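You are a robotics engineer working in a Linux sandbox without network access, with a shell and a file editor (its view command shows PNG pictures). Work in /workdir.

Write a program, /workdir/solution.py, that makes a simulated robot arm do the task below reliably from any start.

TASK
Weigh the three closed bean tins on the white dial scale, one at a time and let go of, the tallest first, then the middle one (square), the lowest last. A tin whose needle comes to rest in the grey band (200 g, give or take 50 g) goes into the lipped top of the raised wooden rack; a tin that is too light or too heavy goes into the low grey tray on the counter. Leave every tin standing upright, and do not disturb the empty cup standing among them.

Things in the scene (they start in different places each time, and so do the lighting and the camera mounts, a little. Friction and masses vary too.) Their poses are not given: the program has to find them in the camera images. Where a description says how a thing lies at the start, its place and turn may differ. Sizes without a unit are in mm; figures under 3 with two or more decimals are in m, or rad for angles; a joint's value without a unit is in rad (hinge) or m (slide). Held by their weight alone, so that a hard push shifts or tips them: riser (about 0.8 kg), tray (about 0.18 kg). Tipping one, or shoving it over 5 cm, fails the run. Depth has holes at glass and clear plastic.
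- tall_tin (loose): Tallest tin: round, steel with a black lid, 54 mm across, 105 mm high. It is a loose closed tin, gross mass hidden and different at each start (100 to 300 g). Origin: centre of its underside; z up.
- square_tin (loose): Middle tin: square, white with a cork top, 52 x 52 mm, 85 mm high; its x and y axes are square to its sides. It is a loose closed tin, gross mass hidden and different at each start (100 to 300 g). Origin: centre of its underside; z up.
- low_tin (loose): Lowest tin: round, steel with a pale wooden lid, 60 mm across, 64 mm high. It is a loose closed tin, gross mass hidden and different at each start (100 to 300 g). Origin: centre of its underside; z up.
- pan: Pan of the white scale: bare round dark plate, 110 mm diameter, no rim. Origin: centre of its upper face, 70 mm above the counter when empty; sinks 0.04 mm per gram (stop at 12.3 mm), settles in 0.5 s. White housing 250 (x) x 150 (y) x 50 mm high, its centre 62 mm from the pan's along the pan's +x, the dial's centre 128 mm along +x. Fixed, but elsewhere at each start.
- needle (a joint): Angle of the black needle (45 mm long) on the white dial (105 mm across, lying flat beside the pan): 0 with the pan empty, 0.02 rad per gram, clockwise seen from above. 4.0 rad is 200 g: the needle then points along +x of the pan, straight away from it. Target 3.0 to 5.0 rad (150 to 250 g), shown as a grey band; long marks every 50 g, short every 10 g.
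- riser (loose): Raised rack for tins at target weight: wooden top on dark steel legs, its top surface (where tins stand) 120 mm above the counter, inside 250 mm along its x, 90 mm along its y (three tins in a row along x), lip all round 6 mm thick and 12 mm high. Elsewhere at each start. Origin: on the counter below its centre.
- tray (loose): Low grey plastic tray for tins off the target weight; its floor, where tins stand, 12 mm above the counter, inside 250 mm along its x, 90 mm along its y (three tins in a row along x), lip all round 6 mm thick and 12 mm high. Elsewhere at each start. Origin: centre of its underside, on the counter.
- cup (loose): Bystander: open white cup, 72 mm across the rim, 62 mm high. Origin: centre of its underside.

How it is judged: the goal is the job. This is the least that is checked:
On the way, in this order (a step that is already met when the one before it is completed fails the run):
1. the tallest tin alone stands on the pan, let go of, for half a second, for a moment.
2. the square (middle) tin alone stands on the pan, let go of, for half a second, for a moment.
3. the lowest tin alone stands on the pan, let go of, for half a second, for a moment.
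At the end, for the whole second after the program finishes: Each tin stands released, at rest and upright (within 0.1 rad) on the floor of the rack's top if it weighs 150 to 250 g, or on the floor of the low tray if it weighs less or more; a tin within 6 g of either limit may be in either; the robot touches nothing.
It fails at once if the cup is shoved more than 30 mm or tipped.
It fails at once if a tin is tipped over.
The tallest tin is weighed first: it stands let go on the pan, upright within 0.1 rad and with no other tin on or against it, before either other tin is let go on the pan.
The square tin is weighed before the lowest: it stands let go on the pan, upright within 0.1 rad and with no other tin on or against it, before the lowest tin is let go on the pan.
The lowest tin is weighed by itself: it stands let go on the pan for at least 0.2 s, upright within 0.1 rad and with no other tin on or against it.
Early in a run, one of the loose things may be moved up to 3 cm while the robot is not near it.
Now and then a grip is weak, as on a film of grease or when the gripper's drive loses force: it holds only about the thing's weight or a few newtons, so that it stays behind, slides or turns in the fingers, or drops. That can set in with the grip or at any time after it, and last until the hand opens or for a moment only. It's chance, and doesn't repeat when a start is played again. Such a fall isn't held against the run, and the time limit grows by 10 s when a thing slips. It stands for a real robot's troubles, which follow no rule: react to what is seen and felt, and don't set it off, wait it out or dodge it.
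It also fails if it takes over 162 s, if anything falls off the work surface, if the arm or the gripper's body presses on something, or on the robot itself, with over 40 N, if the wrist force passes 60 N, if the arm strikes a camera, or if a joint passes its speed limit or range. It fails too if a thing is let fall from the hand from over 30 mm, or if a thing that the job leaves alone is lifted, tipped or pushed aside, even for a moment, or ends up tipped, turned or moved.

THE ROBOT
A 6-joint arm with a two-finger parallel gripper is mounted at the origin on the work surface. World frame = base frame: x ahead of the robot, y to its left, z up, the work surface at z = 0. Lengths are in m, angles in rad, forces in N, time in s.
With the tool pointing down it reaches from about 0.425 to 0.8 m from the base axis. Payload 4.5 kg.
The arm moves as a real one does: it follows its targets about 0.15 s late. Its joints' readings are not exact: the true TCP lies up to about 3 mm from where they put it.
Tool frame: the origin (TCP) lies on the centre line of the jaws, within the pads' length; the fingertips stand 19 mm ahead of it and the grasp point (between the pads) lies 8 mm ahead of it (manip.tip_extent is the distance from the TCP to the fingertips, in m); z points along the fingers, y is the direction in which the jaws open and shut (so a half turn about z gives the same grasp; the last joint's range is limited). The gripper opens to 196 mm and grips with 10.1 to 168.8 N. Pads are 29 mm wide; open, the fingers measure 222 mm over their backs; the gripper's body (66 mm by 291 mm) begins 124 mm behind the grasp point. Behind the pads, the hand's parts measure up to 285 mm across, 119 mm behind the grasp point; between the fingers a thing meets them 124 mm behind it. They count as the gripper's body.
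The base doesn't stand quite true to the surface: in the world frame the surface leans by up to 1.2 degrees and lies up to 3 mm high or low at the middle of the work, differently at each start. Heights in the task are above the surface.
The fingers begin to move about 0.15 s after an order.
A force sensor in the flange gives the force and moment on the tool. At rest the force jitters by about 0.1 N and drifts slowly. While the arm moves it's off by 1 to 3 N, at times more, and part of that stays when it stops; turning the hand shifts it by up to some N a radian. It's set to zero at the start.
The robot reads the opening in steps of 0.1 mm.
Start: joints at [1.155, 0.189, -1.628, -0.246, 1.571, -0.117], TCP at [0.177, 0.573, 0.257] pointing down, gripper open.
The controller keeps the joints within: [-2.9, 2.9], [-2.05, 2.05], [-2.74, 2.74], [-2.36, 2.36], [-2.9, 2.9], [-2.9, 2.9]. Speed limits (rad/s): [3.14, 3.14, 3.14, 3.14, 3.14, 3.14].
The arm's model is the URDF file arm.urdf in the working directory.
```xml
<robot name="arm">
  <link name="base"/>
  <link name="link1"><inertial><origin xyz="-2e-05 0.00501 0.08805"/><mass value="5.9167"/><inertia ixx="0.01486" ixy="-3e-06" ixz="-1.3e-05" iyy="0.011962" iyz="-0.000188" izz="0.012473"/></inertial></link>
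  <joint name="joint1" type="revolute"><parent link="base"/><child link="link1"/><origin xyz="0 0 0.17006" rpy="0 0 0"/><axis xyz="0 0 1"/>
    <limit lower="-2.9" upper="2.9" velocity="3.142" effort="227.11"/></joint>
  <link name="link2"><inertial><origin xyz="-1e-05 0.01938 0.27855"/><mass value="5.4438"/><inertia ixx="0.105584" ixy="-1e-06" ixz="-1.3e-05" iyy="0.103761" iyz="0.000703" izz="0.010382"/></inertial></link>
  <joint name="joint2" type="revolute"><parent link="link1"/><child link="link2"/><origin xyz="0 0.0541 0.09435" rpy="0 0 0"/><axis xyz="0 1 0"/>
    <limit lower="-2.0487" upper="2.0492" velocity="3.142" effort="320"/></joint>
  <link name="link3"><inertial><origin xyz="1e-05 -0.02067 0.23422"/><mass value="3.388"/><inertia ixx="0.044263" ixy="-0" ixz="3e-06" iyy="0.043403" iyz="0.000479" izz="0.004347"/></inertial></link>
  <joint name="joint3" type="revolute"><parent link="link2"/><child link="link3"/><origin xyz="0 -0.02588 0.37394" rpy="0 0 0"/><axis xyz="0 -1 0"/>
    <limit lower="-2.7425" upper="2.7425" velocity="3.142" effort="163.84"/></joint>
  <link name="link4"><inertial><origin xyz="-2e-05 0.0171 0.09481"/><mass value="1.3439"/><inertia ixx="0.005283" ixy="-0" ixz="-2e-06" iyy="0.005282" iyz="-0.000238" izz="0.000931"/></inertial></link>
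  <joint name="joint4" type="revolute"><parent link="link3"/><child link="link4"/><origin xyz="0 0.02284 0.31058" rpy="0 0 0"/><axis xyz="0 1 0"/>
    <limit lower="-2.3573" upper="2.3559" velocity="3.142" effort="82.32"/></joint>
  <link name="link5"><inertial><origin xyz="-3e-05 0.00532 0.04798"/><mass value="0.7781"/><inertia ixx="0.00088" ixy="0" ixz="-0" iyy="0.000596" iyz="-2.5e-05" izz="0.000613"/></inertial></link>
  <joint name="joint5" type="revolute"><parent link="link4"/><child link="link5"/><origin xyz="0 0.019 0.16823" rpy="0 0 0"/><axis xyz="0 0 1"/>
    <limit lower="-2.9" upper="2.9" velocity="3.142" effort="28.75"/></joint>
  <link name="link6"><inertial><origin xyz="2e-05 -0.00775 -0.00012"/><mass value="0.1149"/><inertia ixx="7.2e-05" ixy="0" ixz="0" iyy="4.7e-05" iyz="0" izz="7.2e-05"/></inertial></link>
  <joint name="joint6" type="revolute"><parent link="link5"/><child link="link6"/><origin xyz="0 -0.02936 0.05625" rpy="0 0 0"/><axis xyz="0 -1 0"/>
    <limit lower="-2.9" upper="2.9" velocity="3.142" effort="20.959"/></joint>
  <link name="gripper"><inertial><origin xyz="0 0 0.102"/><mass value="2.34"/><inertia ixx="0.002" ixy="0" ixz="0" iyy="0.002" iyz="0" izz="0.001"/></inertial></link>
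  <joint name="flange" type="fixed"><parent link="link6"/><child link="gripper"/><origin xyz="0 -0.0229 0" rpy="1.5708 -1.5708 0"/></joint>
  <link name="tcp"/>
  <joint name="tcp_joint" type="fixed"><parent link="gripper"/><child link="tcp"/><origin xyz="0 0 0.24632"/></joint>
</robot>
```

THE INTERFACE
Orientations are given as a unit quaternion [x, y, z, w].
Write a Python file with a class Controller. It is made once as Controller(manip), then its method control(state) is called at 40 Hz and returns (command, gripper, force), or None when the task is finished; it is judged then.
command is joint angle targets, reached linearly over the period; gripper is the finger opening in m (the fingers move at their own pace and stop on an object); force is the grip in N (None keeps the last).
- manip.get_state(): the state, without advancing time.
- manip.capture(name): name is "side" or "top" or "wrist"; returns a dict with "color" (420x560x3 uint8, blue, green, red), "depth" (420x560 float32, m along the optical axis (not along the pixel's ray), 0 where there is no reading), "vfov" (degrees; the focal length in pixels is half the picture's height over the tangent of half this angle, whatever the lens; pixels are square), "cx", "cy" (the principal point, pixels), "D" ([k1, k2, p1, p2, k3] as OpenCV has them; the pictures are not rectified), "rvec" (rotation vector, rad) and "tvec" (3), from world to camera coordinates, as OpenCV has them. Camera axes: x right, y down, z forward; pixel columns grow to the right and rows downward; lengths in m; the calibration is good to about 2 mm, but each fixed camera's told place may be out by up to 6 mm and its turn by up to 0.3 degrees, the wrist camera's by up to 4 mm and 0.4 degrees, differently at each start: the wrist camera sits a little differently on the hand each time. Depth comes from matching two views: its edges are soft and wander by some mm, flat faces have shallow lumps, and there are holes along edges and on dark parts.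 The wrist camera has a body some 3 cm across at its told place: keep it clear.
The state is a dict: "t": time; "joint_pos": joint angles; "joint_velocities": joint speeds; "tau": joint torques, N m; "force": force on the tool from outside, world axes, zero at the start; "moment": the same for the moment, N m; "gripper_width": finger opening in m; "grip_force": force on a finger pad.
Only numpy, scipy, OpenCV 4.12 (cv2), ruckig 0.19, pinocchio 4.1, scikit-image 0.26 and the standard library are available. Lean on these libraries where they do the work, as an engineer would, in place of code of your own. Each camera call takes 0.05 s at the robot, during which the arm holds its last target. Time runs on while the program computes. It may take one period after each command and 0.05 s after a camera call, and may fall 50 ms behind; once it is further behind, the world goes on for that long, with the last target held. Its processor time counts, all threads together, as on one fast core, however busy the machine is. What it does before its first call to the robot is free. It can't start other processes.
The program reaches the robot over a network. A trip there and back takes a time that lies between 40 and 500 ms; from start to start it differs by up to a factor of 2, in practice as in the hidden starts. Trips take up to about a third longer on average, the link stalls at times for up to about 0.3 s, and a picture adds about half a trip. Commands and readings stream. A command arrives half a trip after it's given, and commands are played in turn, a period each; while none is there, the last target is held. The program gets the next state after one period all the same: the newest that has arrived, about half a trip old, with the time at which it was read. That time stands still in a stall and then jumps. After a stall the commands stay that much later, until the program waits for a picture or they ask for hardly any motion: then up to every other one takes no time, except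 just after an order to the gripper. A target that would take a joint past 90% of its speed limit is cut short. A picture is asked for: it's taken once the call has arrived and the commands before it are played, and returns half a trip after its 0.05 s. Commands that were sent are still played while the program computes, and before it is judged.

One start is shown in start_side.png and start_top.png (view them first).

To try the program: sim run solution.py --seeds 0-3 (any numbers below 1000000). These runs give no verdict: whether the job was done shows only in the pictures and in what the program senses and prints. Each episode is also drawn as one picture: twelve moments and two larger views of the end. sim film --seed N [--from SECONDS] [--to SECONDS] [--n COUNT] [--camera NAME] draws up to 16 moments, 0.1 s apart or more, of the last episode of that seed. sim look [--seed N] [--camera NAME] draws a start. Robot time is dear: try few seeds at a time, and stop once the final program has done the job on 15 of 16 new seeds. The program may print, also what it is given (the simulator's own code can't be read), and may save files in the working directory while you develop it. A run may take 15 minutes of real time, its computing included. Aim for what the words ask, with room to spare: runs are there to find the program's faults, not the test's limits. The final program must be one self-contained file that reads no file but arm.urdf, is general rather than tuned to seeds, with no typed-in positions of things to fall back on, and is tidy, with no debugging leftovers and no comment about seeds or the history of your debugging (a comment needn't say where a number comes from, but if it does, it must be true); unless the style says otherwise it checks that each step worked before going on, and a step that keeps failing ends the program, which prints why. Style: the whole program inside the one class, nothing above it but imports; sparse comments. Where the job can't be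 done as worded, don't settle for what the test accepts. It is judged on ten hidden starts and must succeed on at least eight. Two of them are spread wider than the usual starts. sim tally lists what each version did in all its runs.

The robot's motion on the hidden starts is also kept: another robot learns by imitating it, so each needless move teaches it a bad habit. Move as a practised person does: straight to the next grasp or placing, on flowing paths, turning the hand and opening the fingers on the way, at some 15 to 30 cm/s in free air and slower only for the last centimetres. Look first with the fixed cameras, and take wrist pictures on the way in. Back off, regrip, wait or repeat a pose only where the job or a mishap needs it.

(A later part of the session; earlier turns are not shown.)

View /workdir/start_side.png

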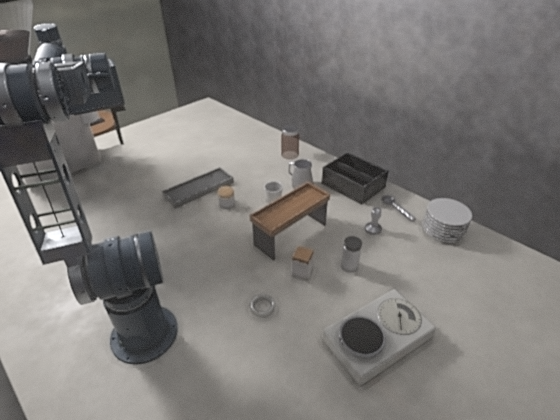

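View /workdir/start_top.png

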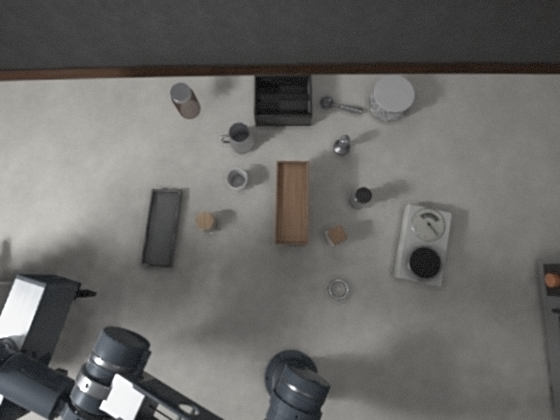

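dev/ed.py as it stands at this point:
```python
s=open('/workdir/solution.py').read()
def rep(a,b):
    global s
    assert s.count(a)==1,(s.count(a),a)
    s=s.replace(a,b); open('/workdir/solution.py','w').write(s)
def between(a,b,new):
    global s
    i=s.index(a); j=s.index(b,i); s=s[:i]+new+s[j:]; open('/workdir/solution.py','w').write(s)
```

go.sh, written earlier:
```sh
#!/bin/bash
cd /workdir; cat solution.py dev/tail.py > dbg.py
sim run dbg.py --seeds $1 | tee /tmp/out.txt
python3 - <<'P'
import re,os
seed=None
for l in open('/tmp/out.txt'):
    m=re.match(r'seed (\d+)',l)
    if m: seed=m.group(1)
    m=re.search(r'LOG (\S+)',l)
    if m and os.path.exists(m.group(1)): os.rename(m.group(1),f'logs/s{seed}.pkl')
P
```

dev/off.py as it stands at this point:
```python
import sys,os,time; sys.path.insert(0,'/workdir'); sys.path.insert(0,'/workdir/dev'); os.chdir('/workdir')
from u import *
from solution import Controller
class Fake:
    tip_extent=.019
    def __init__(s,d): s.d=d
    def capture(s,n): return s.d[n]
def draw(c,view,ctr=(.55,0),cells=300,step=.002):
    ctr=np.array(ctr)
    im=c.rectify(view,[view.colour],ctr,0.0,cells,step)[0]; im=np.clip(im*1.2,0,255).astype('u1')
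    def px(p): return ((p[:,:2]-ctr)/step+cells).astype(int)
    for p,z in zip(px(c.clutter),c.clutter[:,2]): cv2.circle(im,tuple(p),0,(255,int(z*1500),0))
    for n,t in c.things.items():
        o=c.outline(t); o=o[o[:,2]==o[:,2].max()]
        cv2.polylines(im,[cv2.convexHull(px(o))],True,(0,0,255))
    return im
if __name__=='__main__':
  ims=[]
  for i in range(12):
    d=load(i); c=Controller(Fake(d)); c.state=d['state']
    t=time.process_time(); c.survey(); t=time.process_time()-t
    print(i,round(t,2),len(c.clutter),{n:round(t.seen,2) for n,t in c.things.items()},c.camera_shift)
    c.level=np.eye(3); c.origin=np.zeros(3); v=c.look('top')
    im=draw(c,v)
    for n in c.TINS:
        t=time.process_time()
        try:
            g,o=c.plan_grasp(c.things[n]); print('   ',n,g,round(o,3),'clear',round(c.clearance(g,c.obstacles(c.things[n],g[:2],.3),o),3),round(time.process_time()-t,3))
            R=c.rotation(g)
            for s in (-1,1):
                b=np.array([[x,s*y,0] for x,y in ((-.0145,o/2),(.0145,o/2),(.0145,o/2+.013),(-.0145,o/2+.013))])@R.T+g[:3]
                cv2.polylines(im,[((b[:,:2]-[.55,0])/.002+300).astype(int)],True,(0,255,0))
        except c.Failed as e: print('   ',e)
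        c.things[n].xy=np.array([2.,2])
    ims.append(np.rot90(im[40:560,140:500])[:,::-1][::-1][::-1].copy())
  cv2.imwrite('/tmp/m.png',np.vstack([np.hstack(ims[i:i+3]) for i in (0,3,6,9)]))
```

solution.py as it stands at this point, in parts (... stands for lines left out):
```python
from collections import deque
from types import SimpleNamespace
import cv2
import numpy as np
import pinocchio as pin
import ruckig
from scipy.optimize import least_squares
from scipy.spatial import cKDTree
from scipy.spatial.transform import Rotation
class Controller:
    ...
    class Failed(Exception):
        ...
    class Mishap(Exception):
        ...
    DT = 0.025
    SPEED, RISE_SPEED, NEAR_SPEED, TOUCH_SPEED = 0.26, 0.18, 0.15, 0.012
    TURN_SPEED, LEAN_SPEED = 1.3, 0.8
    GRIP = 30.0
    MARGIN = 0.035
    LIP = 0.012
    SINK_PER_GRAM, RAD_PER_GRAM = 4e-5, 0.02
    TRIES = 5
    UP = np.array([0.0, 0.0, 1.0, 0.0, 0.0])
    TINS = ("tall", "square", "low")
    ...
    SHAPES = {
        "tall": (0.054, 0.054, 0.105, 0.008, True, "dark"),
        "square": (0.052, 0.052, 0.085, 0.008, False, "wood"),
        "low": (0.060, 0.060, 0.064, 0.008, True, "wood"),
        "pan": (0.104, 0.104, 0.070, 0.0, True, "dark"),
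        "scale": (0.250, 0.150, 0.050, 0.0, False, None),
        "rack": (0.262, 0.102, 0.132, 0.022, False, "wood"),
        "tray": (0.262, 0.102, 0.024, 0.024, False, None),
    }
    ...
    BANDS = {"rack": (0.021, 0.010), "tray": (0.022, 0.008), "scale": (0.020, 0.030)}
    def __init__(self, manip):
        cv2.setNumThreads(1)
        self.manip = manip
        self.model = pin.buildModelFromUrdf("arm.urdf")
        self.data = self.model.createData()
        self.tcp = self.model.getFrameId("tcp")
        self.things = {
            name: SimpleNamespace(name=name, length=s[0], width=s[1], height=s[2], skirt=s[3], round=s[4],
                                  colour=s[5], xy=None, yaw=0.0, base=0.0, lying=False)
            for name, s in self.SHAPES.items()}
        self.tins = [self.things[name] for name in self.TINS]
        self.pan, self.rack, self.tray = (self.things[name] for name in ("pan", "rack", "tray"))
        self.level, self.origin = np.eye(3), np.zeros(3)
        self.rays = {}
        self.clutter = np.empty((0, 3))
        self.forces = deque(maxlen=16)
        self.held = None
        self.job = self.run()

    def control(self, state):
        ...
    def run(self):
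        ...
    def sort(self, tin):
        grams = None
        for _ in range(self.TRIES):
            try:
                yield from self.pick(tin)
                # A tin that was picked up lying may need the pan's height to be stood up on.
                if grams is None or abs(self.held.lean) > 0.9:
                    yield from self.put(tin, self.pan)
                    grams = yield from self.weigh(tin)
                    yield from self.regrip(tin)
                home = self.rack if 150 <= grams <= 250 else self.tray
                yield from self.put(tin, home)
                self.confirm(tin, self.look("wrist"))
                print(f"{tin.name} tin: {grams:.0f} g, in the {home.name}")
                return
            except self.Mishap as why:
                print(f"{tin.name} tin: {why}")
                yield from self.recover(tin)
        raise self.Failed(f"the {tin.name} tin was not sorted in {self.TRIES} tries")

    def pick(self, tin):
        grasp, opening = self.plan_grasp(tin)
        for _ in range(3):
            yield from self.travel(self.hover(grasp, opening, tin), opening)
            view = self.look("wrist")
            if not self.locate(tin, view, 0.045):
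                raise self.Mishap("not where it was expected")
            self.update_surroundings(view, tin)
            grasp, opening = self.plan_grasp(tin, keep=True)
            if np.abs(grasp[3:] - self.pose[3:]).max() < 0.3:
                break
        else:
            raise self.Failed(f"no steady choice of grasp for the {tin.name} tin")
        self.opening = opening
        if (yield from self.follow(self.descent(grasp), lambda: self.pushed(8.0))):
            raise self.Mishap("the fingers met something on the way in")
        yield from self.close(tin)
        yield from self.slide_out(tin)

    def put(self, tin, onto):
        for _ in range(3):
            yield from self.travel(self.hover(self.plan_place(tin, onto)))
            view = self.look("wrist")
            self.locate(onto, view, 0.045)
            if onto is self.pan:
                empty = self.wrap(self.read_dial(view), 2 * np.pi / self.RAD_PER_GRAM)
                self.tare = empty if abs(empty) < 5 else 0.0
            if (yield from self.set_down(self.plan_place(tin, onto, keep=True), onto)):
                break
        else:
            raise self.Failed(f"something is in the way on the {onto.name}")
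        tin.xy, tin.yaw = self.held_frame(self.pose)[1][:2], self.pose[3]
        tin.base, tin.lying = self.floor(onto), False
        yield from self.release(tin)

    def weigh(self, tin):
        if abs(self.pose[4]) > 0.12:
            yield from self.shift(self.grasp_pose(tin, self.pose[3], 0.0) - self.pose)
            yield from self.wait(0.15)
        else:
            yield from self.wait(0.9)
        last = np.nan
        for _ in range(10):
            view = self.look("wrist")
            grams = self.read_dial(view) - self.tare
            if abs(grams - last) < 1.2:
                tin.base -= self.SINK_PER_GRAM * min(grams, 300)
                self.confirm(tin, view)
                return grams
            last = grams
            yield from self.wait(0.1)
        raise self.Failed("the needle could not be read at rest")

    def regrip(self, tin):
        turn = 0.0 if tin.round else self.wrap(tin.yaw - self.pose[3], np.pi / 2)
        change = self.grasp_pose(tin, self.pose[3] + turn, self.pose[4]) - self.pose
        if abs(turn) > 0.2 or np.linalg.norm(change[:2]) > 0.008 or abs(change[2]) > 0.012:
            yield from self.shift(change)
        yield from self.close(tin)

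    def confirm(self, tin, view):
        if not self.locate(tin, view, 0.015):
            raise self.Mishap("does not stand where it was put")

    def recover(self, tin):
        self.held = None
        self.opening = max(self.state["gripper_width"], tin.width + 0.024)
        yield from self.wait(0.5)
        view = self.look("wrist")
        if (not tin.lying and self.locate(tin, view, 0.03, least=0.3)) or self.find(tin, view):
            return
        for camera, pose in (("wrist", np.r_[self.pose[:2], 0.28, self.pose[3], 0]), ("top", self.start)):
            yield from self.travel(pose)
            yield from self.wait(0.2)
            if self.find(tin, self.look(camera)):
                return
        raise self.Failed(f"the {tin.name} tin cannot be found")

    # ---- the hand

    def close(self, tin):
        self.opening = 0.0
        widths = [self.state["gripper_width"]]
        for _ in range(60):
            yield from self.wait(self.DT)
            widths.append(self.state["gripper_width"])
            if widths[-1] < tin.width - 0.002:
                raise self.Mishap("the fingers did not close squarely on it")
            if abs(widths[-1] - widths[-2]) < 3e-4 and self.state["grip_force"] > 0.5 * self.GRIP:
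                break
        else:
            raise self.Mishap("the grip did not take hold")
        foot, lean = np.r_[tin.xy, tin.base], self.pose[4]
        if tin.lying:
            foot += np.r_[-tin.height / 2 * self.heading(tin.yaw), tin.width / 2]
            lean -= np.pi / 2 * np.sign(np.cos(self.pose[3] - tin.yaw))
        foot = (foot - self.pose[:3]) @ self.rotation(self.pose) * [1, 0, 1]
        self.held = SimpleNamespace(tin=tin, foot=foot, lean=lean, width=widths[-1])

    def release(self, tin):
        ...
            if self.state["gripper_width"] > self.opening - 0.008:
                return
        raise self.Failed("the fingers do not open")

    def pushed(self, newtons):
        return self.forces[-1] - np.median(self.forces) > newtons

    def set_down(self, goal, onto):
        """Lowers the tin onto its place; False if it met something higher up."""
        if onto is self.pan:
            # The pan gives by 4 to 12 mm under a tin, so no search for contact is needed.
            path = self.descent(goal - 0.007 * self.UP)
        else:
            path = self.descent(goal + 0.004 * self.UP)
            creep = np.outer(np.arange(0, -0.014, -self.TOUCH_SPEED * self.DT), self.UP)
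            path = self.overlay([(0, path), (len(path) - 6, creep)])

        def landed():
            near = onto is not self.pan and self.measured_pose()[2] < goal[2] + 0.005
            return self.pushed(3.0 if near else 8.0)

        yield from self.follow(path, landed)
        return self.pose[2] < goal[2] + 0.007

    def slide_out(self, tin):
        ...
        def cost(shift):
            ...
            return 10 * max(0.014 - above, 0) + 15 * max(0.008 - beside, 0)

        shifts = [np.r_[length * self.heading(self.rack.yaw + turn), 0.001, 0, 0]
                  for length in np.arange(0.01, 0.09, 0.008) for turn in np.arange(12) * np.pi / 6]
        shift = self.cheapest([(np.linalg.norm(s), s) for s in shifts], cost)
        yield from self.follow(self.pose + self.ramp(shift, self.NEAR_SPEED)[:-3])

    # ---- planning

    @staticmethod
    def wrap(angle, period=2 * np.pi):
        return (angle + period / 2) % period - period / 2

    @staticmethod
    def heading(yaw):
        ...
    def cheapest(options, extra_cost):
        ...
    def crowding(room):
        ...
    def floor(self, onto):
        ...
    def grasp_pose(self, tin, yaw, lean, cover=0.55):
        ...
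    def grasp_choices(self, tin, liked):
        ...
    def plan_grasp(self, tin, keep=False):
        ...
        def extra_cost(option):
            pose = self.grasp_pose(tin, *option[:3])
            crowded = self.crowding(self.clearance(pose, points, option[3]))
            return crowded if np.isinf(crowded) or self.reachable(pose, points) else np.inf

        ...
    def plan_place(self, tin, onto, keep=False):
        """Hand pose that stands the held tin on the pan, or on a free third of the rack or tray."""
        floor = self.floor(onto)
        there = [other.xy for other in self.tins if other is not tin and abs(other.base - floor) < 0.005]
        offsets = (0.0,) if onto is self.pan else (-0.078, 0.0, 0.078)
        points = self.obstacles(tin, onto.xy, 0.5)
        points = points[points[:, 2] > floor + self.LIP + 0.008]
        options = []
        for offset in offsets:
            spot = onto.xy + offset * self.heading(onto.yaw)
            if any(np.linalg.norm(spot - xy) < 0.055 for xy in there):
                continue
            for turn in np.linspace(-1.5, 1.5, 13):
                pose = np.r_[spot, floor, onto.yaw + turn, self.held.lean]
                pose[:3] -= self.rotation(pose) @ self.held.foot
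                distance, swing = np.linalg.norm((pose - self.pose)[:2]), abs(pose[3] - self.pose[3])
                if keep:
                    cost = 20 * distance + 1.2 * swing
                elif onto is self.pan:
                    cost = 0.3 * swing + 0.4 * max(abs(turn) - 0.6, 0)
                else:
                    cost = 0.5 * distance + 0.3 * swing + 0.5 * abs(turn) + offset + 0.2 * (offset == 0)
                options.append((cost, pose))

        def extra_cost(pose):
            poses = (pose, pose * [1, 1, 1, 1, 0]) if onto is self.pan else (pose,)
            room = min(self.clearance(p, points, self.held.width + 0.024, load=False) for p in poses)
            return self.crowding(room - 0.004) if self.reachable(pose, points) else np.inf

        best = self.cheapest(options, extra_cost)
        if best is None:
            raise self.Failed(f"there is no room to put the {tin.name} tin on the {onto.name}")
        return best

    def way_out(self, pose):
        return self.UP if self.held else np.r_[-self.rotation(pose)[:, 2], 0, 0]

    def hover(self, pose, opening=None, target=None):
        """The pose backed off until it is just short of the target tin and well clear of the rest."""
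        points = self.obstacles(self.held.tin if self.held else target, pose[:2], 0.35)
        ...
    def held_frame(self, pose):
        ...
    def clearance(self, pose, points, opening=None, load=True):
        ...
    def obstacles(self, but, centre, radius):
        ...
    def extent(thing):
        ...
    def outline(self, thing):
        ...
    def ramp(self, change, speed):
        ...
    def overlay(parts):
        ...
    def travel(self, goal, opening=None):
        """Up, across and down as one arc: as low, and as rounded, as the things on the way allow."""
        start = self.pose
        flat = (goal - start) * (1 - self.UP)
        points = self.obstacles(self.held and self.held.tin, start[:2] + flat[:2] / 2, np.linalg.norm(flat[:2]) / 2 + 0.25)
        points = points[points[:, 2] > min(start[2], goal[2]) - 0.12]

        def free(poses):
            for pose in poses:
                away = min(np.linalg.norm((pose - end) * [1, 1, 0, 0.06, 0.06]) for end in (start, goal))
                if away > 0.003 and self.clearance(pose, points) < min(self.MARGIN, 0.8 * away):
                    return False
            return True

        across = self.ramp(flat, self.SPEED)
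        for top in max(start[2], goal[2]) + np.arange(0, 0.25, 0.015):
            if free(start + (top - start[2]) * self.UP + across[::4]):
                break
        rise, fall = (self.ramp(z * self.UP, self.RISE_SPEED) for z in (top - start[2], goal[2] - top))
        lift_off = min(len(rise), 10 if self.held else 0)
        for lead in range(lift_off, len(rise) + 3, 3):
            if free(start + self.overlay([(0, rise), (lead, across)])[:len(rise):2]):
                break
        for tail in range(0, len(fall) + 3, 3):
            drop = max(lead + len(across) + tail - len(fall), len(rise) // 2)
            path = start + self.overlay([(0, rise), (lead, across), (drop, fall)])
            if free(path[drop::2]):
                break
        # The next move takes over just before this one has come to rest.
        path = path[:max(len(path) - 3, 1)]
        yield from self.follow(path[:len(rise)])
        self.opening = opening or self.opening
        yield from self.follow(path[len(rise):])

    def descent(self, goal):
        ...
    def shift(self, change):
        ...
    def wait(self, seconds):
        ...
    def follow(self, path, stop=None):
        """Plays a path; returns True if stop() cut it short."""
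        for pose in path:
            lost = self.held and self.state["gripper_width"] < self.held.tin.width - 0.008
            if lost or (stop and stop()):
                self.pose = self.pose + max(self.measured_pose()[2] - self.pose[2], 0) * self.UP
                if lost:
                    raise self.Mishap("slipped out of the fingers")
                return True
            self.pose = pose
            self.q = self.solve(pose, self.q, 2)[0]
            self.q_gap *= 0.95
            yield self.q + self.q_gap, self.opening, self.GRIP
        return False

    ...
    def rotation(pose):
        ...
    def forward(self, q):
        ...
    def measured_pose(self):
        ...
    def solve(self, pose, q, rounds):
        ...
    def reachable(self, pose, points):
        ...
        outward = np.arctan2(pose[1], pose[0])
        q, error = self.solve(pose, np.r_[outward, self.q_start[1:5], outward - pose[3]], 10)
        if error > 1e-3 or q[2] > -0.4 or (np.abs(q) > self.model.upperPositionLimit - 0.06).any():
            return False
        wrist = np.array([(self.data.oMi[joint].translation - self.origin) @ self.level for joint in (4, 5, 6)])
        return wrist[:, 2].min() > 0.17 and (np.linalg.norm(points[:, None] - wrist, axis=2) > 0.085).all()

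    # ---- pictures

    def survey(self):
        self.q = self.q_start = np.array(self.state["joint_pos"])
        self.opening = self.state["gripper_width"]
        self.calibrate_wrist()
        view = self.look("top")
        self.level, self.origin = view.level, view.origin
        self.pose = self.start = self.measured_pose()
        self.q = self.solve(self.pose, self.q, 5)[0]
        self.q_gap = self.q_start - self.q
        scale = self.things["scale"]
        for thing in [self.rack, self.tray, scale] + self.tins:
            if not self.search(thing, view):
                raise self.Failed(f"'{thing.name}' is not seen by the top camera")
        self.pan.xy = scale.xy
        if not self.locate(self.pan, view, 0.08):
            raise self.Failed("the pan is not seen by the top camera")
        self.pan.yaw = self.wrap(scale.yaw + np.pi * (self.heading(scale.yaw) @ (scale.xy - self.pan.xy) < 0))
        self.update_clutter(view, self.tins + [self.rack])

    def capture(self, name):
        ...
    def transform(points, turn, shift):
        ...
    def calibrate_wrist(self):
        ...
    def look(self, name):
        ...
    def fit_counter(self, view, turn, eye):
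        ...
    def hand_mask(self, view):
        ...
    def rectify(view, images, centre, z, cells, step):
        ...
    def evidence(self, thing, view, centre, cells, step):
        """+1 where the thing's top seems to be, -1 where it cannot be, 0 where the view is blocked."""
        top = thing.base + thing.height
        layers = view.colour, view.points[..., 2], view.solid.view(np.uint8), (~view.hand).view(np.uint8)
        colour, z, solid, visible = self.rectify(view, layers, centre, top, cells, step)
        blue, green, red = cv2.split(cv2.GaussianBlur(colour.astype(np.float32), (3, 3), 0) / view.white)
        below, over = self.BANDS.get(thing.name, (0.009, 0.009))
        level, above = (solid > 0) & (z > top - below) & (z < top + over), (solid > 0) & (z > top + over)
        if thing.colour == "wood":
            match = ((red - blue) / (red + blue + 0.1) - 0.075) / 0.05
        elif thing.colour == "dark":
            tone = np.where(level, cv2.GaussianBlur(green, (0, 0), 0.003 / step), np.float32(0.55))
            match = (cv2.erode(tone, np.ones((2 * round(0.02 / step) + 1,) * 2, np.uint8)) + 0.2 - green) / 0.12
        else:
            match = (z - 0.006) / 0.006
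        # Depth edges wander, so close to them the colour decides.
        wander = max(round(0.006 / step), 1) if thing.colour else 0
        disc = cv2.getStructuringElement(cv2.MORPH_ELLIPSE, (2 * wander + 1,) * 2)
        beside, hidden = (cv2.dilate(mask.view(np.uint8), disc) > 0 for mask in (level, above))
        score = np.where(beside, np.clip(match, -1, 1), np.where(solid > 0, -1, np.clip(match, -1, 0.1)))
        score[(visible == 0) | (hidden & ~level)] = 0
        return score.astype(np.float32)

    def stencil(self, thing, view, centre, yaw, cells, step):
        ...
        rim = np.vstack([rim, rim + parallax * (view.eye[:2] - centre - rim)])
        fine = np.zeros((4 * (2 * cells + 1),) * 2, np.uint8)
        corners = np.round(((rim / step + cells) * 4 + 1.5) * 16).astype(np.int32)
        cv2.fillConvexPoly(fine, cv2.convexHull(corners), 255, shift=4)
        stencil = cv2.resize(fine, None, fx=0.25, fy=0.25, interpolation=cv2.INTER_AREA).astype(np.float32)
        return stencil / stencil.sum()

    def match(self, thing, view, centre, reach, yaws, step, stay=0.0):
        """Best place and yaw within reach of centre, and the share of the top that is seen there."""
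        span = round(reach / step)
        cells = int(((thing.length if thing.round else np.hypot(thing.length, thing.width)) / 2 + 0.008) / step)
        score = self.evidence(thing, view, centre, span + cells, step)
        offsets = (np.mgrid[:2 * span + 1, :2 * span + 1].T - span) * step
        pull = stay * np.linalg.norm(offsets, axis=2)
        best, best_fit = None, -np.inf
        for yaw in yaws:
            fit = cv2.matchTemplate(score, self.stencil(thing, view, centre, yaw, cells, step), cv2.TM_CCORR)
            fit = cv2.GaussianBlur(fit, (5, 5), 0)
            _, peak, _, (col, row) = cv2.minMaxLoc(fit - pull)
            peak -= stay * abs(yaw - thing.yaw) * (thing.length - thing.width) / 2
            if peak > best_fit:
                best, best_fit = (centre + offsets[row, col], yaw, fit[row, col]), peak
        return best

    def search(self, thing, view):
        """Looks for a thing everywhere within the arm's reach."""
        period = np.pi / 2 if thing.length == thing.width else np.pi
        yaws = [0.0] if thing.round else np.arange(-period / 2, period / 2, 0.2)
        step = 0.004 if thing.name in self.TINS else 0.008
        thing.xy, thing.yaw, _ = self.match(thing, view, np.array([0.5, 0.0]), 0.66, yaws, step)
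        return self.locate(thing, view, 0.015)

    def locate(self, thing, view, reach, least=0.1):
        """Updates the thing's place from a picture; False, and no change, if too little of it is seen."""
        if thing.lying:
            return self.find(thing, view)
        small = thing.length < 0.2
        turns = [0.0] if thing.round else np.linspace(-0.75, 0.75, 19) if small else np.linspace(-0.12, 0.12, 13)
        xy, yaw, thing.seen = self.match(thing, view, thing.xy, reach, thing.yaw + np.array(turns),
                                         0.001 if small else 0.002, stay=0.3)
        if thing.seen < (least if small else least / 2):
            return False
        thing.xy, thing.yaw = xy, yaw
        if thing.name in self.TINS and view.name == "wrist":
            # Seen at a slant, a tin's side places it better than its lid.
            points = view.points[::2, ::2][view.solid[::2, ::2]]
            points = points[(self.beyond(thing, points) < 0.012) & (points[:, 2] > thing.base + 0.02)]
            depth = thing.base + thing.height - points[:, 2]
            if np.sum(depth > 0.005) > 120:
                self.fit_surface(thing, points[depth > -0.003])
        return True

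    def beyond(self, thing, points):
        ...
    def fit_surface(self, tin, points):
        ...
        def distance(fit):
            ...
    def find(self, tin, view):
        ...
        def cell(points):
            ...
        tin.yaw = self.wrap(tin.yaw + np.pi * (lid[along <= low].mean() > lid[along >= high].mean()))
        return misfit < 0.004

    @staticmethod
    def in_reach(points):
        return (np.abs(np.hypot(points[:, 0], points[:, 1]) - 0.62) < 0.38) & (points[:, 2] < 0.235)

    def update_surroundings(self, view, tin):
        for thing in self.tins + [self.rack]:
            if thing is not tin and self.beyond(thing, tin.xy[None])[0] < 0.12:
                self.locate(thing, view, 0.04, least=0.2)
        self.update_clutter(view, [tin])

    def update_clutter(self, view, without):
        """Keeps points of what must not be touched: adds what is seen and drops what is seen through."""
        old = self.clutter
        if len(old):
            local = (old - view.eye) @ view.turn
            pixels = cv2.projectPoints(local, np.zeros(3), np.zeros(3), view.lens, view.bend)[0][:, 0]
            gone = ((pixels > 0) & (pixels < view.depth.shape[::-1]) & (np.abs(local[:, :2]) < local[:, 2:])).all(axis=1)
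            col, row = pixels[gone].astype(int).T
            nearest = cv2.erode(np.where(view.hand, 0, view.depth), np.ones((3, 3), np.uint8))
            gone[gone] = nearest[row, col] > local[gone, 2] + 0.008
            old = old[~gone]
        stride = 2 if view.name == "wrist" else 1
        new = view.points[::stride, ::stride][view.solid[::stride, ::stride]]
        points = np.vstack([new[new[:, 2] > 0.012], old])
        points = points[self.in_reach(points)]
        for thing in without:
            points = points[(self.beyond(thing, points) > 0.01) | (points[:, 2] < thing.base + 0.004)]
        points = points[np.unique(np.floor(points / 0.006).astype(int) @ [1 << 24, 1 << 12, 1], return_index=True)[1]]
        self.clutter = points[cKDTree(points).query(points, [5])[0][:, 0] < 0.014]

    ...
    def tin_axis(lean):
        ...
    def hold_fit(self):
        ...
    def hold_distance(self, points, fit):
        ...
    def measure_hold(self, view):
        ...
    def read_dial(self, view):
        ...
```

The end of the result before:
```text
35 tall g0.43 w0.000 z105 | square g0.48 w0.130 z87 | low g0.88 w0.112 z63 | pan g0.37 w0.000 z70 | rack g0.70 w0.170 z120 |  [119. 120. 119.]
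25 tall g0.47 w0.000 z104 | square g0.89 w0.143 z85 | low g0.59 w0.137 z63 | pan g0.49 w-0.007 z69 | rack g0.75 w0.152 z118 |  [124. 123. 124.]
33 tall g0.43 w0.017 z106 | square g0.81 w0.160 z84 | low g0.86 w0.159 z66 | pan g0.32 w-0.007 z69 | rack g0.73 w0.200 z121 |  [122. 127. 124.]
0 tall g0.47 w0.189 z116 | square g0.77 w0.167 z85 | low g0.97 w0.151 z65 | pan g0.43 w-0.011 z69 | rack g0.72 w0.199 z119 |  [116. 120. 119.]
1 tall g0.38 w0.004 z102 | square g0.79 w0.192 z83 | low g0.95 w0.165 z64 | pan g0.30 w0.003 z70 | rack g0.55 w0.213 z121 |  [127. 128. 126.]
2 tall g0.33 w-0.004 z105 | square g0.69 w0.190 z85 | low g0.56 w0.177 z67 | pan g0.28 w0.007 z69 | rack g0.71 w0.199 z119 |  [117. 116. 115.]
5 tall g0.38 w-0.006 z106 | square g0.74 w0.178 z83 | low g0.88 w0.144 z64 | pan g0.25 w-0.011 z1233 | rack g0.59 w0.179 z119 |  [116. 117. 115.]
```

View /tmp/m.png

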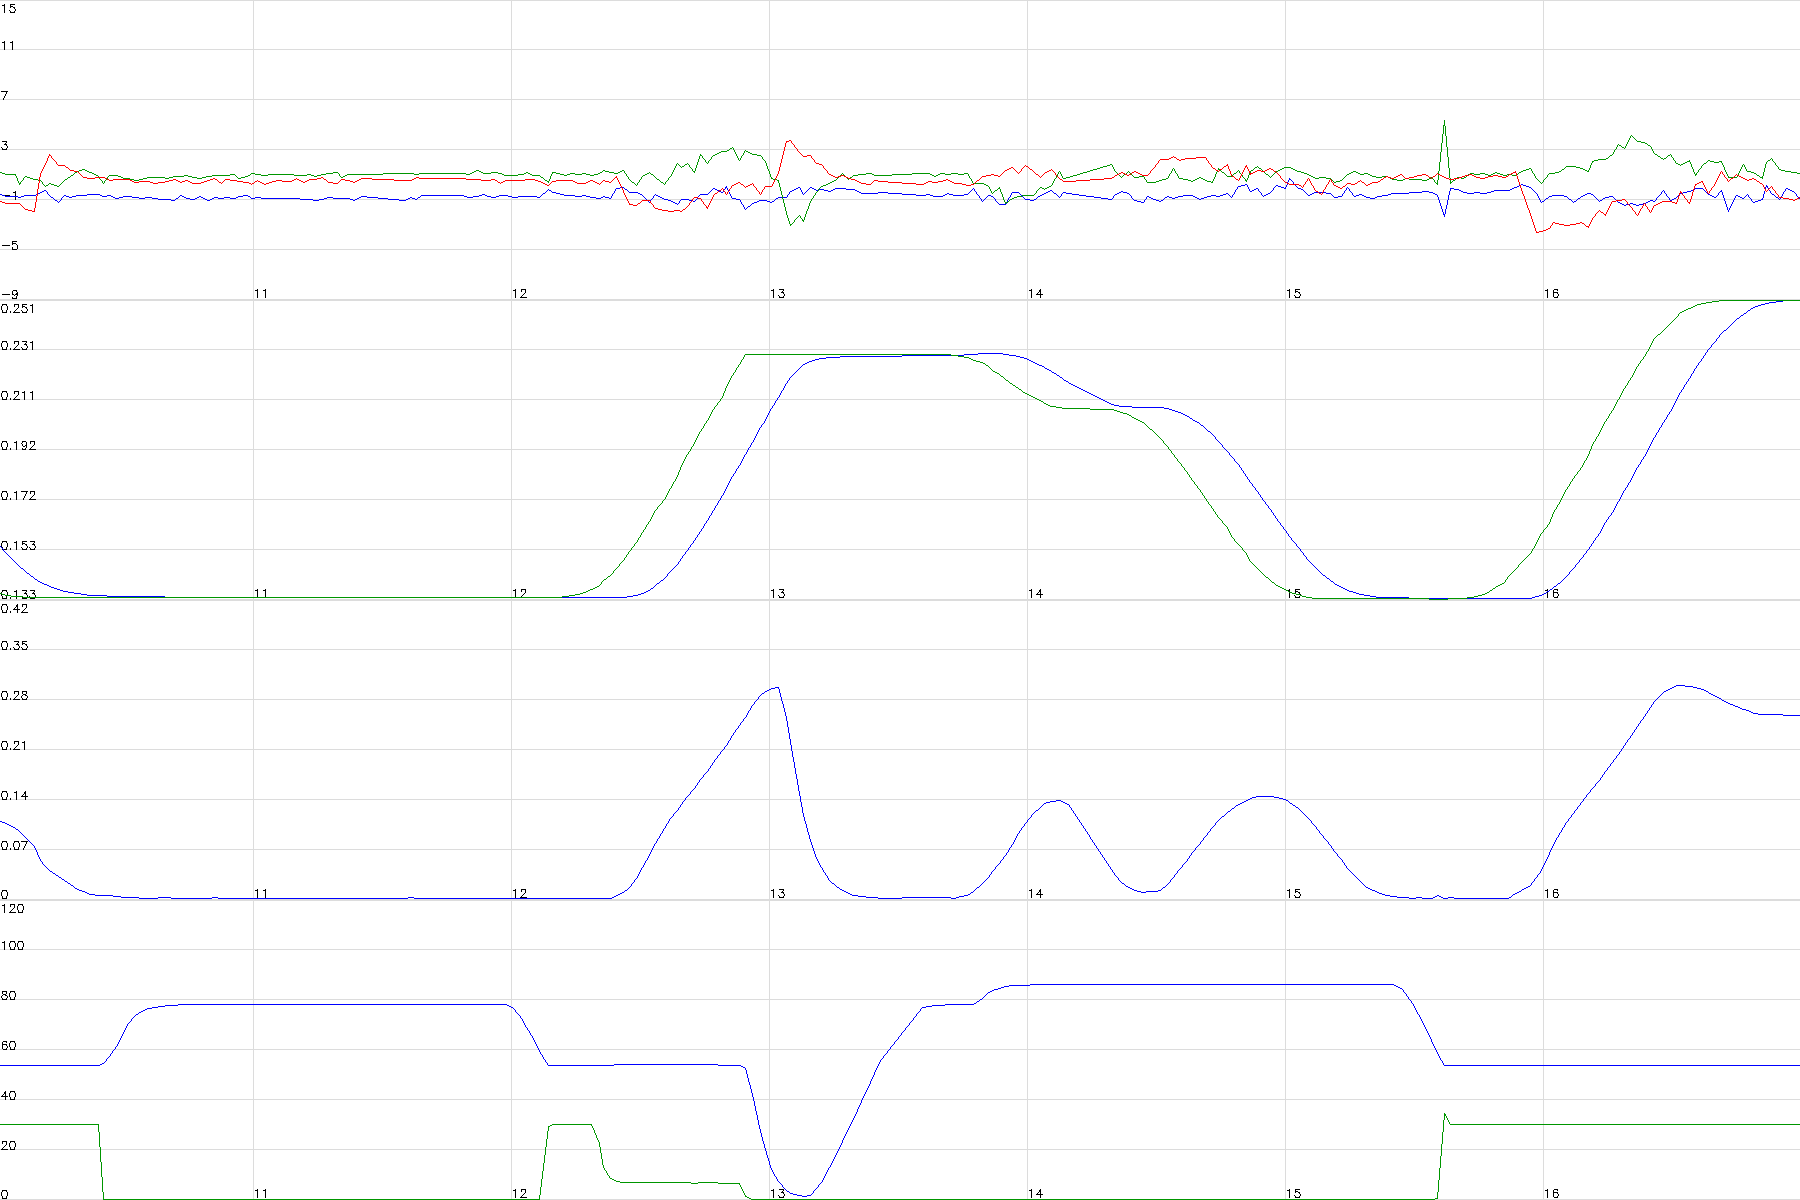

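```bash
cd /workdir/dev; python3 - <<'E'
from ed import *
between("                # A tin that was picked up lying","                    yield from self.put(tin, self.pan)",
"""                # A tin that was picked up lying is stood up on the pan, where the hand has room to lean.
                if grams is None or tin.lying:
""")
between("    def pick(self","    def confirm(",'''    def pick(self, tin):
        if self.astride(tin):
            yield from self.regrip(tin)
        else:
            yield from self.reach(tin)
            yield from self.close(tin)
        if not tin.lying:
            yield from self.slide_out(tin)

    def reach(self, tin):
        grasp, opening = self.plan_grasp(tin)
        for _ in range(3):
            yield from self.travel(self.hover(grasp, opening, tin), opening)
            view = self.look("wrist")
            if not self.locate(tin, view, 0.045):
                raise self.Mishap("not where it was expected")
            self.update_surroundings(view, tin)
            grasp, opening = self.plan_grasp(tin, keep=True)
            if np.abs(grasp[3:] - self.pose[3:]).max() < 0.3:
                break
        else:
            raise self.Failed(f"no steady choice of grasp for the {tin.name} tin")
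        self.opening = opening
        if (yield from self.follow(self.descent(grasp), lambda: self.pushed(8.0))):
            raise self.Mishap("the fingers met something on the way in")

    def put(self, tin, onto):
        for _ in range(4):
            if (yield from self.travel(self.hover(self.plan_place(tin, onto)))):
                yield from self.steady(tin)
                continue
            view = self.look("wrist")
            self.locate(onto, view, 0.045)
            if onto is self.pan:
                empty = self.wrap(self.read_dial(view), 2 * np.pi / self.RAD_PER_GRAM)
                self.tare = empty if abs(empty) < 5 else 0.0
            if (yield from self.set_down(self.plan_place(tin, onto, keep=True), soft=onto is self.pan)):
                tin.yaw, tin.base, tin.lying = self.pose[3], self.floor(onto), False
                yield from self.release(tin)
                return
        raise self.Failed(f"something is in the way on the {onto.name}")

    def steady(self, tin):
        """The grip gave way: sees how the tin hangs now, and puts it back if it has hardly left its place."""
        self.held.weak = True
        yield from self.wait(0.2)
        self.look("wrist")
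        if not tin.lying and np.linalg.norm(self.held_frame(self.pose)[1][:2] - tin.xy) < 0.025:
            if (yield from self.set_down(self.standing_pose(tin.xy, tin.base, self.pose[3]))):
                yield from self.release(tin)
                raise self.Mishap("the grip went weak")

    def weigh(self, tin):
        if abs(self.pose[4]) > 0.12:
            yield from self.straighten(tin)
            yield from self.wait(0.15)
        else:
            yield from self.wait(0.9)
        last = np.nan
        for _ in range(10):
            view = self.look("wrist")
            grams = self.read_dial(view) - self.tare
            if abs(grams - last) < 1.2:
                tin.base -= self.SINK_PER_GRAM * min(grams, 300)
                self.confirm(tin, view)
                return grams
            last = grams
            yield from self.wait(0.1)
        raise self.Failed("the needle could not be read at rest")

''')
rep('''    def close(self, tin):
''','''    def astride(self, tin):
        """True if the open fingers already stand on both sides of the tin."""
        if tin.lying or abs(self.pose[4]) > 0.3 or self.pose[2] > tin.base + tin.height:
            return False
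        grasp = self.grasp_pose(tin, *self.pose[3:])
        x, y, _ = np.abs((grasp - self.pose)[:3] @ self.rotation(self.pose))
        return x < 0.03 and y < 0.012 and self.clearance(grasp, self.obstacles(tin, tin.xy, 0.3)) > 0.003

    def straighten(self, tin):
        yield from self.shift(self.grasp_pose(tin, self.pose[3], 0.0) - self.pose)

    def regrip(self, tin):
        turn = 0.0 if tin.round else self.wrap(tin.yaw - self.pose[3], np.pi / 2)
        grasp = self.grasp_pose(tin, self.pose[3] + turn, self.pose[4])
        if abs(turn) < 0.2 or self.clearance(grasp, self.obstacles(tin, tin.xy, 0.3)) < 0.008:
            grasp = self.grasp_pose(tin, *self.pose[3:])
        if (np.abs(grasp - self.pose) > [0.008, 0.008, 0.012, 0.1, 0.1]).any():
            yield from self.shift(grasp - self.pose)
        yield from self.close(tin)

    def close(self, tin):
''')
rep("lean=lean, width=widths[-1])","lean=lean, width=widths[-1], weak=False)")
rep('''+ 0.024
        self.held = None
''','''+ 0.024
        tin.xy, self.held = self.held_frame(self.pose)[1][:2], None
''')
between("    def set_down(","    # ---- planning",'''    def weakened(self):
        return self.held and not self.held.weak and self.state["grip_force"] < 0.5 * self.GRIP

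    def set_down(self, goal, soft=False):
        """Lowers the tin onto its place; False if it met something higher up."""
        if soft:
            # The pan gives by 4 to 12 mm under a tin, so no search for contact is needed.
            path = self.descent(goal - 0.007 * self.UP)
        else:
            path = self.descent(goal + 0.004 * self.UP)
            creep = np.outer(np.arange(0, -0.014, -self.TOUCH_SPEED * self.DT), self.UP)
            path = self.overlay([(0, path), (max(len(path) - 6, 0), creep)])

        def landed():
            near = not soft and self.measured_pose()[2] < goal[2] + 0.005
            return self.pushed(3.0 if near else 8.0)

        yield from self.follow(path, landed)
        return self.pose[2] < goal[2] + 0.007

    def slide_out(self, tin):
        """Draws a tin from under the rack's edge, if it cannot rise where it stands, and takes it from above."""
        leaning = self.pose[4] > 0.3
        points = self.obstacles(tin, tin.xy, 0.2)
        points = points[points[:, 2] > tin.base + 0.015]
        over = points[:, 2] > tin.base + tin.height
        if not leaning and self.clearance(self.pose + 0.05 * self.UP, points[over]) > 0.006:
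            return
        upright = self.grasp_pose(tin, self.pose[3], 0.0)

        def cost(shift):
            above = min(self.clearance(self.pose + shift + z * self.UP, points[over]) for z in (0.0, 0.05))
            beside = min(self.clearance(self.pose + shift * share, points[~over]) for share in (0.5, 1.0))
            if leaning:
                beside = min(beside, self.clearance(upright + shift, points, self.held.width + 0.024, load=False))
            return 10 * max(0.014 - above, 0) + 15 * max(0.008 - beside, 0)

        shifts = [np.r_[length * self.heading(self.rack.yaw + turn), 0.001, 0, 0]
                  for length in np.arange(0.002, 0.09, 0.008) for turn in np.arange(12) * np.pi / 6]
        yield from self.shift(self.cheapest([(np.linalg.norm(s), s) for s in shifts], cost))
        tin.xy = self.held_frame(self.pose)[1][:2]
        if leaning:
            yield from self.release(tin)
            yield from self.straighten(tin)
            self.confirm(tin, self.look("wrist"))
            yield from self.regrip(tin)

''')
rep("            return crowded if np.isinf(crowded) or self.reachable(pose, points) else np.inf",
    "            return crowded if np.isinf(crowded) or self.attainable(pose, pose + 0.1 * self.way_out(pose), points) else np.inf")
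rep('''                pose = np.r_[spot, floor, onto.yaw + turn, self.held.lean]
                pose[:3] -= self.rotation(pose) @ self.held.foot
''','''                pose = self.standing_pose(spot, floor, onto.yaw + turn)
''')
rep("            return self.crowding(room - 0.004) if self.reachable(pose, points) else np.inf",
    "            return self.crowding(room - 0.004) if self.attainable(pose, self.hover(pose), points) else np.inf")
rep('''    def way_out(self''','''    def standing_pose(self, spot, floor, yaw):
        pose = np.r_[spot, floor, yaw, self.held.lean]
        pose[:3] -= self.rotation(pose) @ self.held.foot
        return pose

    def way_out(self''')
rep('''    # ---- pictures
''','''    def attainable(self, pose, hover, points):
        """True if the pose and its hover are in reach, and, for a leaning hand, the way there too."""
        poses = [pose, hover]
        if max(abs(pose[4]), abs(self.pose[4])) > 0.1:
            top = max(self.pose[2], hover[2]) + 0.06
            way = self.pose + np.outer(np.linspace(0.2, 0.8, 4), hover - self.pose)
            poses += list(way * (1 - self.UP) + top * self.UP)
        return all(self.reachable(p, points) for p in poses)

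    # ---- pictures
''')
rep('''        """Up, across and down as one arc: as low, and as rounded, as the things on the way allow."""
''','''        """Up, across and down as one arc, as low and as rounded as the things on the way allow.

        Returns True if it stopped because the grip went weak.
        """
''')
rep('''        for top in max(start[2], goal[2]) + np.arange(0, 0.25, 0.015):
''','''        # A tin is lifted clear of its place before it moves off sideways.
        lifting = self.held and not self.held.weak
        for top in max(start[2] + (0.06 if lifting else 0), goal[2]) + np.arange(0, 0.25, 0.015):
''')
rep('''        lift_off = min(len(rise), 10 if self.held else 0)
        for lead in range(lift_off, len(rise) + 3, 3):''','''        for lead in range(14 if lifting else 0, len(rise) + 3, 3):''')
rep('''        yield from self.follow(path[:len(rise)])
        self.opening = opening or self.opening
        yield from self.follow(path[len(rise):])
''','''        if (yield from self.follow(path[:len(rise)], self.weakened)):
            return True
        self.opening = opening or self.opening
        return (yield from self.follow(path[len(rise):], self.weakened))
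''')
rep('''            self.q = self.solve(pose, self.q, 2)[0]
''','''            self.q = self.solve(pose, self.q, 2)[0]
            if self.q[2] > -0.15:
                raise self.Failed("the way leads beyond the arm's reach")
''')
between('        if thing.colour == "wood":','        # Depth edges wander','''        nearby = np.ones((2 * round(0.02 / step) + 1,) * 2, np.uint8)
        if thing.colour == "wood":
            warmth = (red - blue) / (red + blue + 0.1)
            tone = np.clip(cv2.dilate(cv2.GaussianBlur(warmth, (0, 0), 0.003 / step) * level, nearby), 0.09, 0.2)
            match = (warmth / tone - 0.5) / 0.25
        elif thing.colour == "dark":
            tone = cv2.erode(np.where(level, cv2.GaussianBlur(green, (0, 0), 0.003 / step), np.float32(0.55)), nearby)
            match = (tone + 0.2 - green) / 0.12
        else:
            match = (z - 0.006) / 0.006
''')
between('    def match(','    def search(','''    def match(self, thing, view, centre, reach, yaws, step, stay=0.0):
        """Best place and yaw within reach of centre, and the share of the top that is seen there."""
        span = round(reach / step)
        cells = int(((thing.length if thing.round else np.hypot(thing.length, thing.width)) / 2 + 0.008) / step)
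        score = self.evidence(thing, view, centre, span + cells, step)
        offsets = (np.mgrid[:2 * span + 1, :2 * span + 1].T - span) * step
        pull = stay * np.linalg.norm(offsets, axis=2)

        def best_at(yaw):
            fit = cv2.matchTemplate(score, self.stencil(thing, view, centre, yaw, cells, step), cv2.TM_CCORR)
            fit = cv2.GaussianBlur(fit, (5, 5), 0)
            _, peak, _, (col, row) = cv2.minMaxLoc(fit - pull)
            peak -= stay * abs(yaw - thing.yaw) * (thing.length - thing.width) / 2
            return peak, yaw, fit[row, col], *(centre + offsets[row, col])

        best = max(map(best_at, [0.0] if thing.round else yaws))
        for turn in () if thing.round else (yaws[1] - yaws[0]) / np.array([2, 4, 8]):
            best = max(best, best_at(best[1] - turn), best_at(best[1] + turn))
        return np.array(best[3:]), best[1], best[2]

''')
rep("        yaws = [0.0] if thing.round else np.arange(-period / 2, period / 2, 0.2)","        yaws = np.arange(-period / 2, period / 2, 0.26)")
between("        turns = [0.0] if thing.round else np.lin","        if thing.seen <",'''        turns = np.arange(-3, 3) * np.pi / 12 if small else np.array([-0.06, 0.0, 0.06])
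        xy, yaw, thing.seen = self.match(thing, view, thing.xy, reach, thing.yaw + turns, 0.001 if small else 0.002, stay=0.3)
''')
rep("(least if small else least / 2)","(least if small else 0.05)")
between("    def update_surroundings","        old = self.clutter",'''    def update_surroundings(self, view, tin):
        for thing in self.tins + [self.rack]:
            if thing is not tin and self.beyond(thing, tin.xy[None])[0] < 0.12:
                self.locate(thing, view, 0.04, least=0.2)
        self.update_clutter(view, self.tins)

    def update_clutter(self, view, without):
        """Keeps points of what must not be touched: adds what is seen and drops what is seen through."""
''')
rep('''        points = np.vstack([new[new[:, 2] > 0.012], old])
        points = points[self.in_reach(points)]
        for thing in without:
            points = points[(self.beyond(thing, points) > 0.01) | (points[:, 2] < thing.base + 0.004)]
''','''        points = np.vstack([new[new[:, 2] > 0.012], old])
        points = points[self.in_reach(points)]
        if view.name == "wrist":
            points = points[(np.linalg.norm(points[:, :2] - self.pose[:2], axis=1) < 0.15) | (np.arange(len(points)) >= 0)]
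        for thing in without:
            points = points[(self.beyond(thing, points) > 0.01) | (points[:, 2] < thing.base + 0.004)]
''')
between("        points = np.vstack([new[new[:, 2] > 0.012], old])","        for thing in without:",'''        new = new[(new[:, 2] > 0.012) & self.in_reach(new)]
        if view.name == "wrist":
            # Tins farther off have not been located anew, so their points could not be told from clutter.
            new = new[np.linalg.norm(new[:, :2] - self.pose[:2], axis=1) < 0.12]
        points = np.vstack([new, old])
''')
rep("self.beyond(thing, tin.xy[None])[0] < 0.12","self.beyond(thing, self.pose[None])[0] < 0.15")
E
grep -n "old = old\[~gone\]" -B10 -A14 ../solution.py
```

```text
868-    def update_clutter(self, view, without):
869-        """Keeps points of what must not be touched: adds what is seen and drops what is seen through."""
870-        old = self.clutter
871-        if len(old):
872-            local = (old - view.eye) @ view.turn
873-            pixels = cv2.projectPoints(local, np.zeros(3), np.zeros(3), view.lens, view.bend)[0][:, 0]
874-            gone = ((pixels > 0) & (pixels < view.depth.shape[::-1]) & (np.abs(local[:, :2]) < local[:, 2:])).all(axis=1)
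875-            col, row = pixels[gone].astype(int).T
876-            nearest = cv2.erode(np.where(view.hand, 0, view.depth), np.ones((3, 3), np.uint8))
877-            gone[gone] = nearest[row, col] > local[gone, 2] + 0.008
878:            old = old[~gone]
879-        stride = 2 if view.name == "wrist" else 1
880-        new = view.points[::stride, ::stride][view.solid[::stride, ::stride]]
881-        new = new[(new[:, 2] > 0.012) & self.in_reach(new)]
882-        if view.name == "wrist":
883-            # Tins farther off have not been located anew, so their points could not be told from clutter.
884-            new = new[np.linalg.norm(new[:, :2] - self.pose[:2], axis=1) < 0.12]
885-        points = np.vstack([new, old])
886-        for thing in without:
887-            points = points[(self.beyond(thing, points) > 0.01) | (points[:, 2] < thing.base + 0.004)]
888-        points = points[np.unique(np.floor(points / 0.006).astype(int) @ [1 << 24, 1 << 12, 1], return_index=True)[1]]
889-        self.clutter = points[cKDTree(points).query(points, [5])[0][:, 0] < 0.014]
890-
891-    # ---- the tin in the hand, and the dial
892-
```

```bash
cd /workdir/dev; python3 - <<'E'
from ed import *
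between('''        if view.name == "wrist":
            # Tins farther off''',"        points = np.vstack([new, old])","")
rep("self.update_clutter(view, self.tins)","self.update_clutter(view, [tin])")
rep("        self.update_clutter(view, self.tins + [self.rack])\n","        self.update_clutter(view, self.tins + [self.rack])\n        self.surveyed = self.clutter\n")
rep("        grams = None\n","        # Wrist pictures taken for earlier tins counted this one as clutter.\n        self.clutter, grams = self.surveyed, None\n")
rep("self.beyond(thing, self.pose[None])[0] < 0.15","self.beyond(thing, self.pose[None])[0] < 0.12")
E
cd ..; sed -i "s/{n:round(t.seen,2)/{n:round(float(t.seen),2)/" dev/off.py; export OMP_NUM_THREADS=1 OPENBLAS_NUM_THREADS=1; python3 dev/off.py | grep -v clear; wc solution.py; time dev/go.sh 0,25,33,35
```

```text
0 0.56 5841 {'tall': 0.33, 'square': 0.63, 'low': 0.72, 'pan': 0.6, 'scale': 0.93, 'rack': 0.86, 'tray': 0.82} [ 0.003  -0.0013  0.    ]
1 0.53 6007 {'tall': 0.65, 'square': 0.53, 'low': 0.65, 'pan': 0.74, 'scale': 0.89, 'rack': 0.81, 'tray': 0.73} [0.0022 0.0025 0.    ]
2 0.55 6630 {'tall': 0.56, 'square': 0.45, 'low': 0.69, 'pan': 0.84, 'scale': 0.86, 'rack': 0.82, 'tray': 0.84} [ 0.0037 -0.0011  0.    ]
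3 0.59 5982 {'tall': 0.83, 'square': 0.49, 'low': 0.77, 'pan': 0.59, 'scale': 0.92, 'rack': 0.79, 'tray': 0.83} [ 0.0005 -0.0003  0.    ]
4 0.54 6216 {'tall': 0.87, 'square': 0.54, 'low': 0.75, 'pan': 0.76, 'scale': 0.87, 'rack': 0.78, 'tray': 0.73} [-0.0002 -0.0004  0.    ]
5 0.57 6130 {'tall': 0.73, 'square': 0.68, 'low': 0.68, 'pan': 0.78, 'scale': 0.88, 'rack': 0.8, 'tray': 0.81} [-0.0019 -0.0015  0.    ]
6 0.7 6263 {'tall': 0.76, 'square': 0.53, 'low': 0.63, 'pan': 0.89, 'scale': 0.91, 'rack': 0.87, 'tray': 0.78} [ 0.001  -0.0016  0.    ]
7 0.51 5393 {'tall': 0.73, 'square': 0.56, 'low': 0.8, 'pan': 0.59, 'scale': 0.94, 'rack': 0.81, 'tray': 0.77} [0.0009 0.0007 0.    ]
8 0.49 6806 {'tall': 0.6, 'square': 0.55, 'low': 0.66, 'pan': 0.66, 'scale': 0.88, 'rack': 0.79, 'tray': 0.83} [0.0017 0.0007 0.    ]
9 0.53 6003 {'tall': 0.71, 'square': 0.68, 'low': 0.7, 'pan': 0.61, 'scale': 0.93, 'rack': 0.8, 'tray': 0.8} [ 0.0012 -0.0019  0.    ]
10 0.58 6979 {'tall': 0.9, 'square': 0.6, 'low': 0.64, 'pan': 0.66, 'scale': 0.94, 'rack': 0.84, 'tray': 0.82} [0.003  0.0022 0.    ]
11 0.52 5995 {'tall': 0.63, 'square': 0.52, 'low': 0.8, 'pan': 0.76, 'scale': 0.9, 'rack': 0.82, 'tray': 0.78} [ 0.004  -0.0019  0.    ]
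  933  5666 48575 solution.py
seed 0: ran (52.5 s, 1.04 s of it while the program computed)
  peaks (forces smoothed over 0.04 s; joint_speed as a share of its limit): {'wrist_N': 16.39, 'joint_speed': 0.38}
  printed:
    LOG logs/r1799226674110704168.pkl
    tall tin: the grip went weak
    tall tin: 180 g, in the rack
    square tin: 276 g, in the tray
    low tin: 145 g, in the tray
    all three tins weighed and sorted
seed 25: ran (52.37 s, 0.93 s of it while the program computed)
  peaks (forces smoothed over 0.04 s; joint_speed as a share of its limit): {'wrist_N': 8.81, 'joint_speed': 0.5}
  printed:
    LOG logs/r1799226676025505362.pkl
    tall tin: 173 g, in the rack
    square tin: 269 g, in the tray
    low tin: 162 g, in the rack
    all three tins weighed and sorted
seed 33: ran (45.94 s, 1.9 s of it while the program computed)
  peaks (forces smoothed over 0.04 s; joint_speed as a share of its limit): {'wrist_N': 8.42, 'joint_speed': 0.53}
  printed:
    LOG logs/r1799226674310197997.pkl
    tall tin: 227 g, in the rack
    square tin: 238 g, in the rack
    low tin: 242 g, in the rack
    all three tins weighed and sorted
seed 35: ran (52.44 s, 1.38 s of it while the program computed)
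  peaks (forces smoothed over 0.04 s; joint_speed as a share of its limit): {'wrist_N': 11.26, 'joint_speed': 0.37}
  printed:
    LOG logs/r1799226675954660786.pkl
    tall tin: 211 g, in the rack
    square tin: the grip went weak
    square tin: 128 g, in the tray
    low tin: 229 g, in the rack
    all three tins weighed and sorted
seed 0 drawn, picture: /workdir/pics/film_25_0.png
seed 25 drawn, picture: /workdir/pics/film_25_25.png
seed 33 drawn, picture: /workdir/pics/film_25_33.png
seed 35 drawn, picture: /workdir/pics/film_25_35.png
4 run

real	1m32.355s
user	0m0.105s
sys	0m0.041s
```

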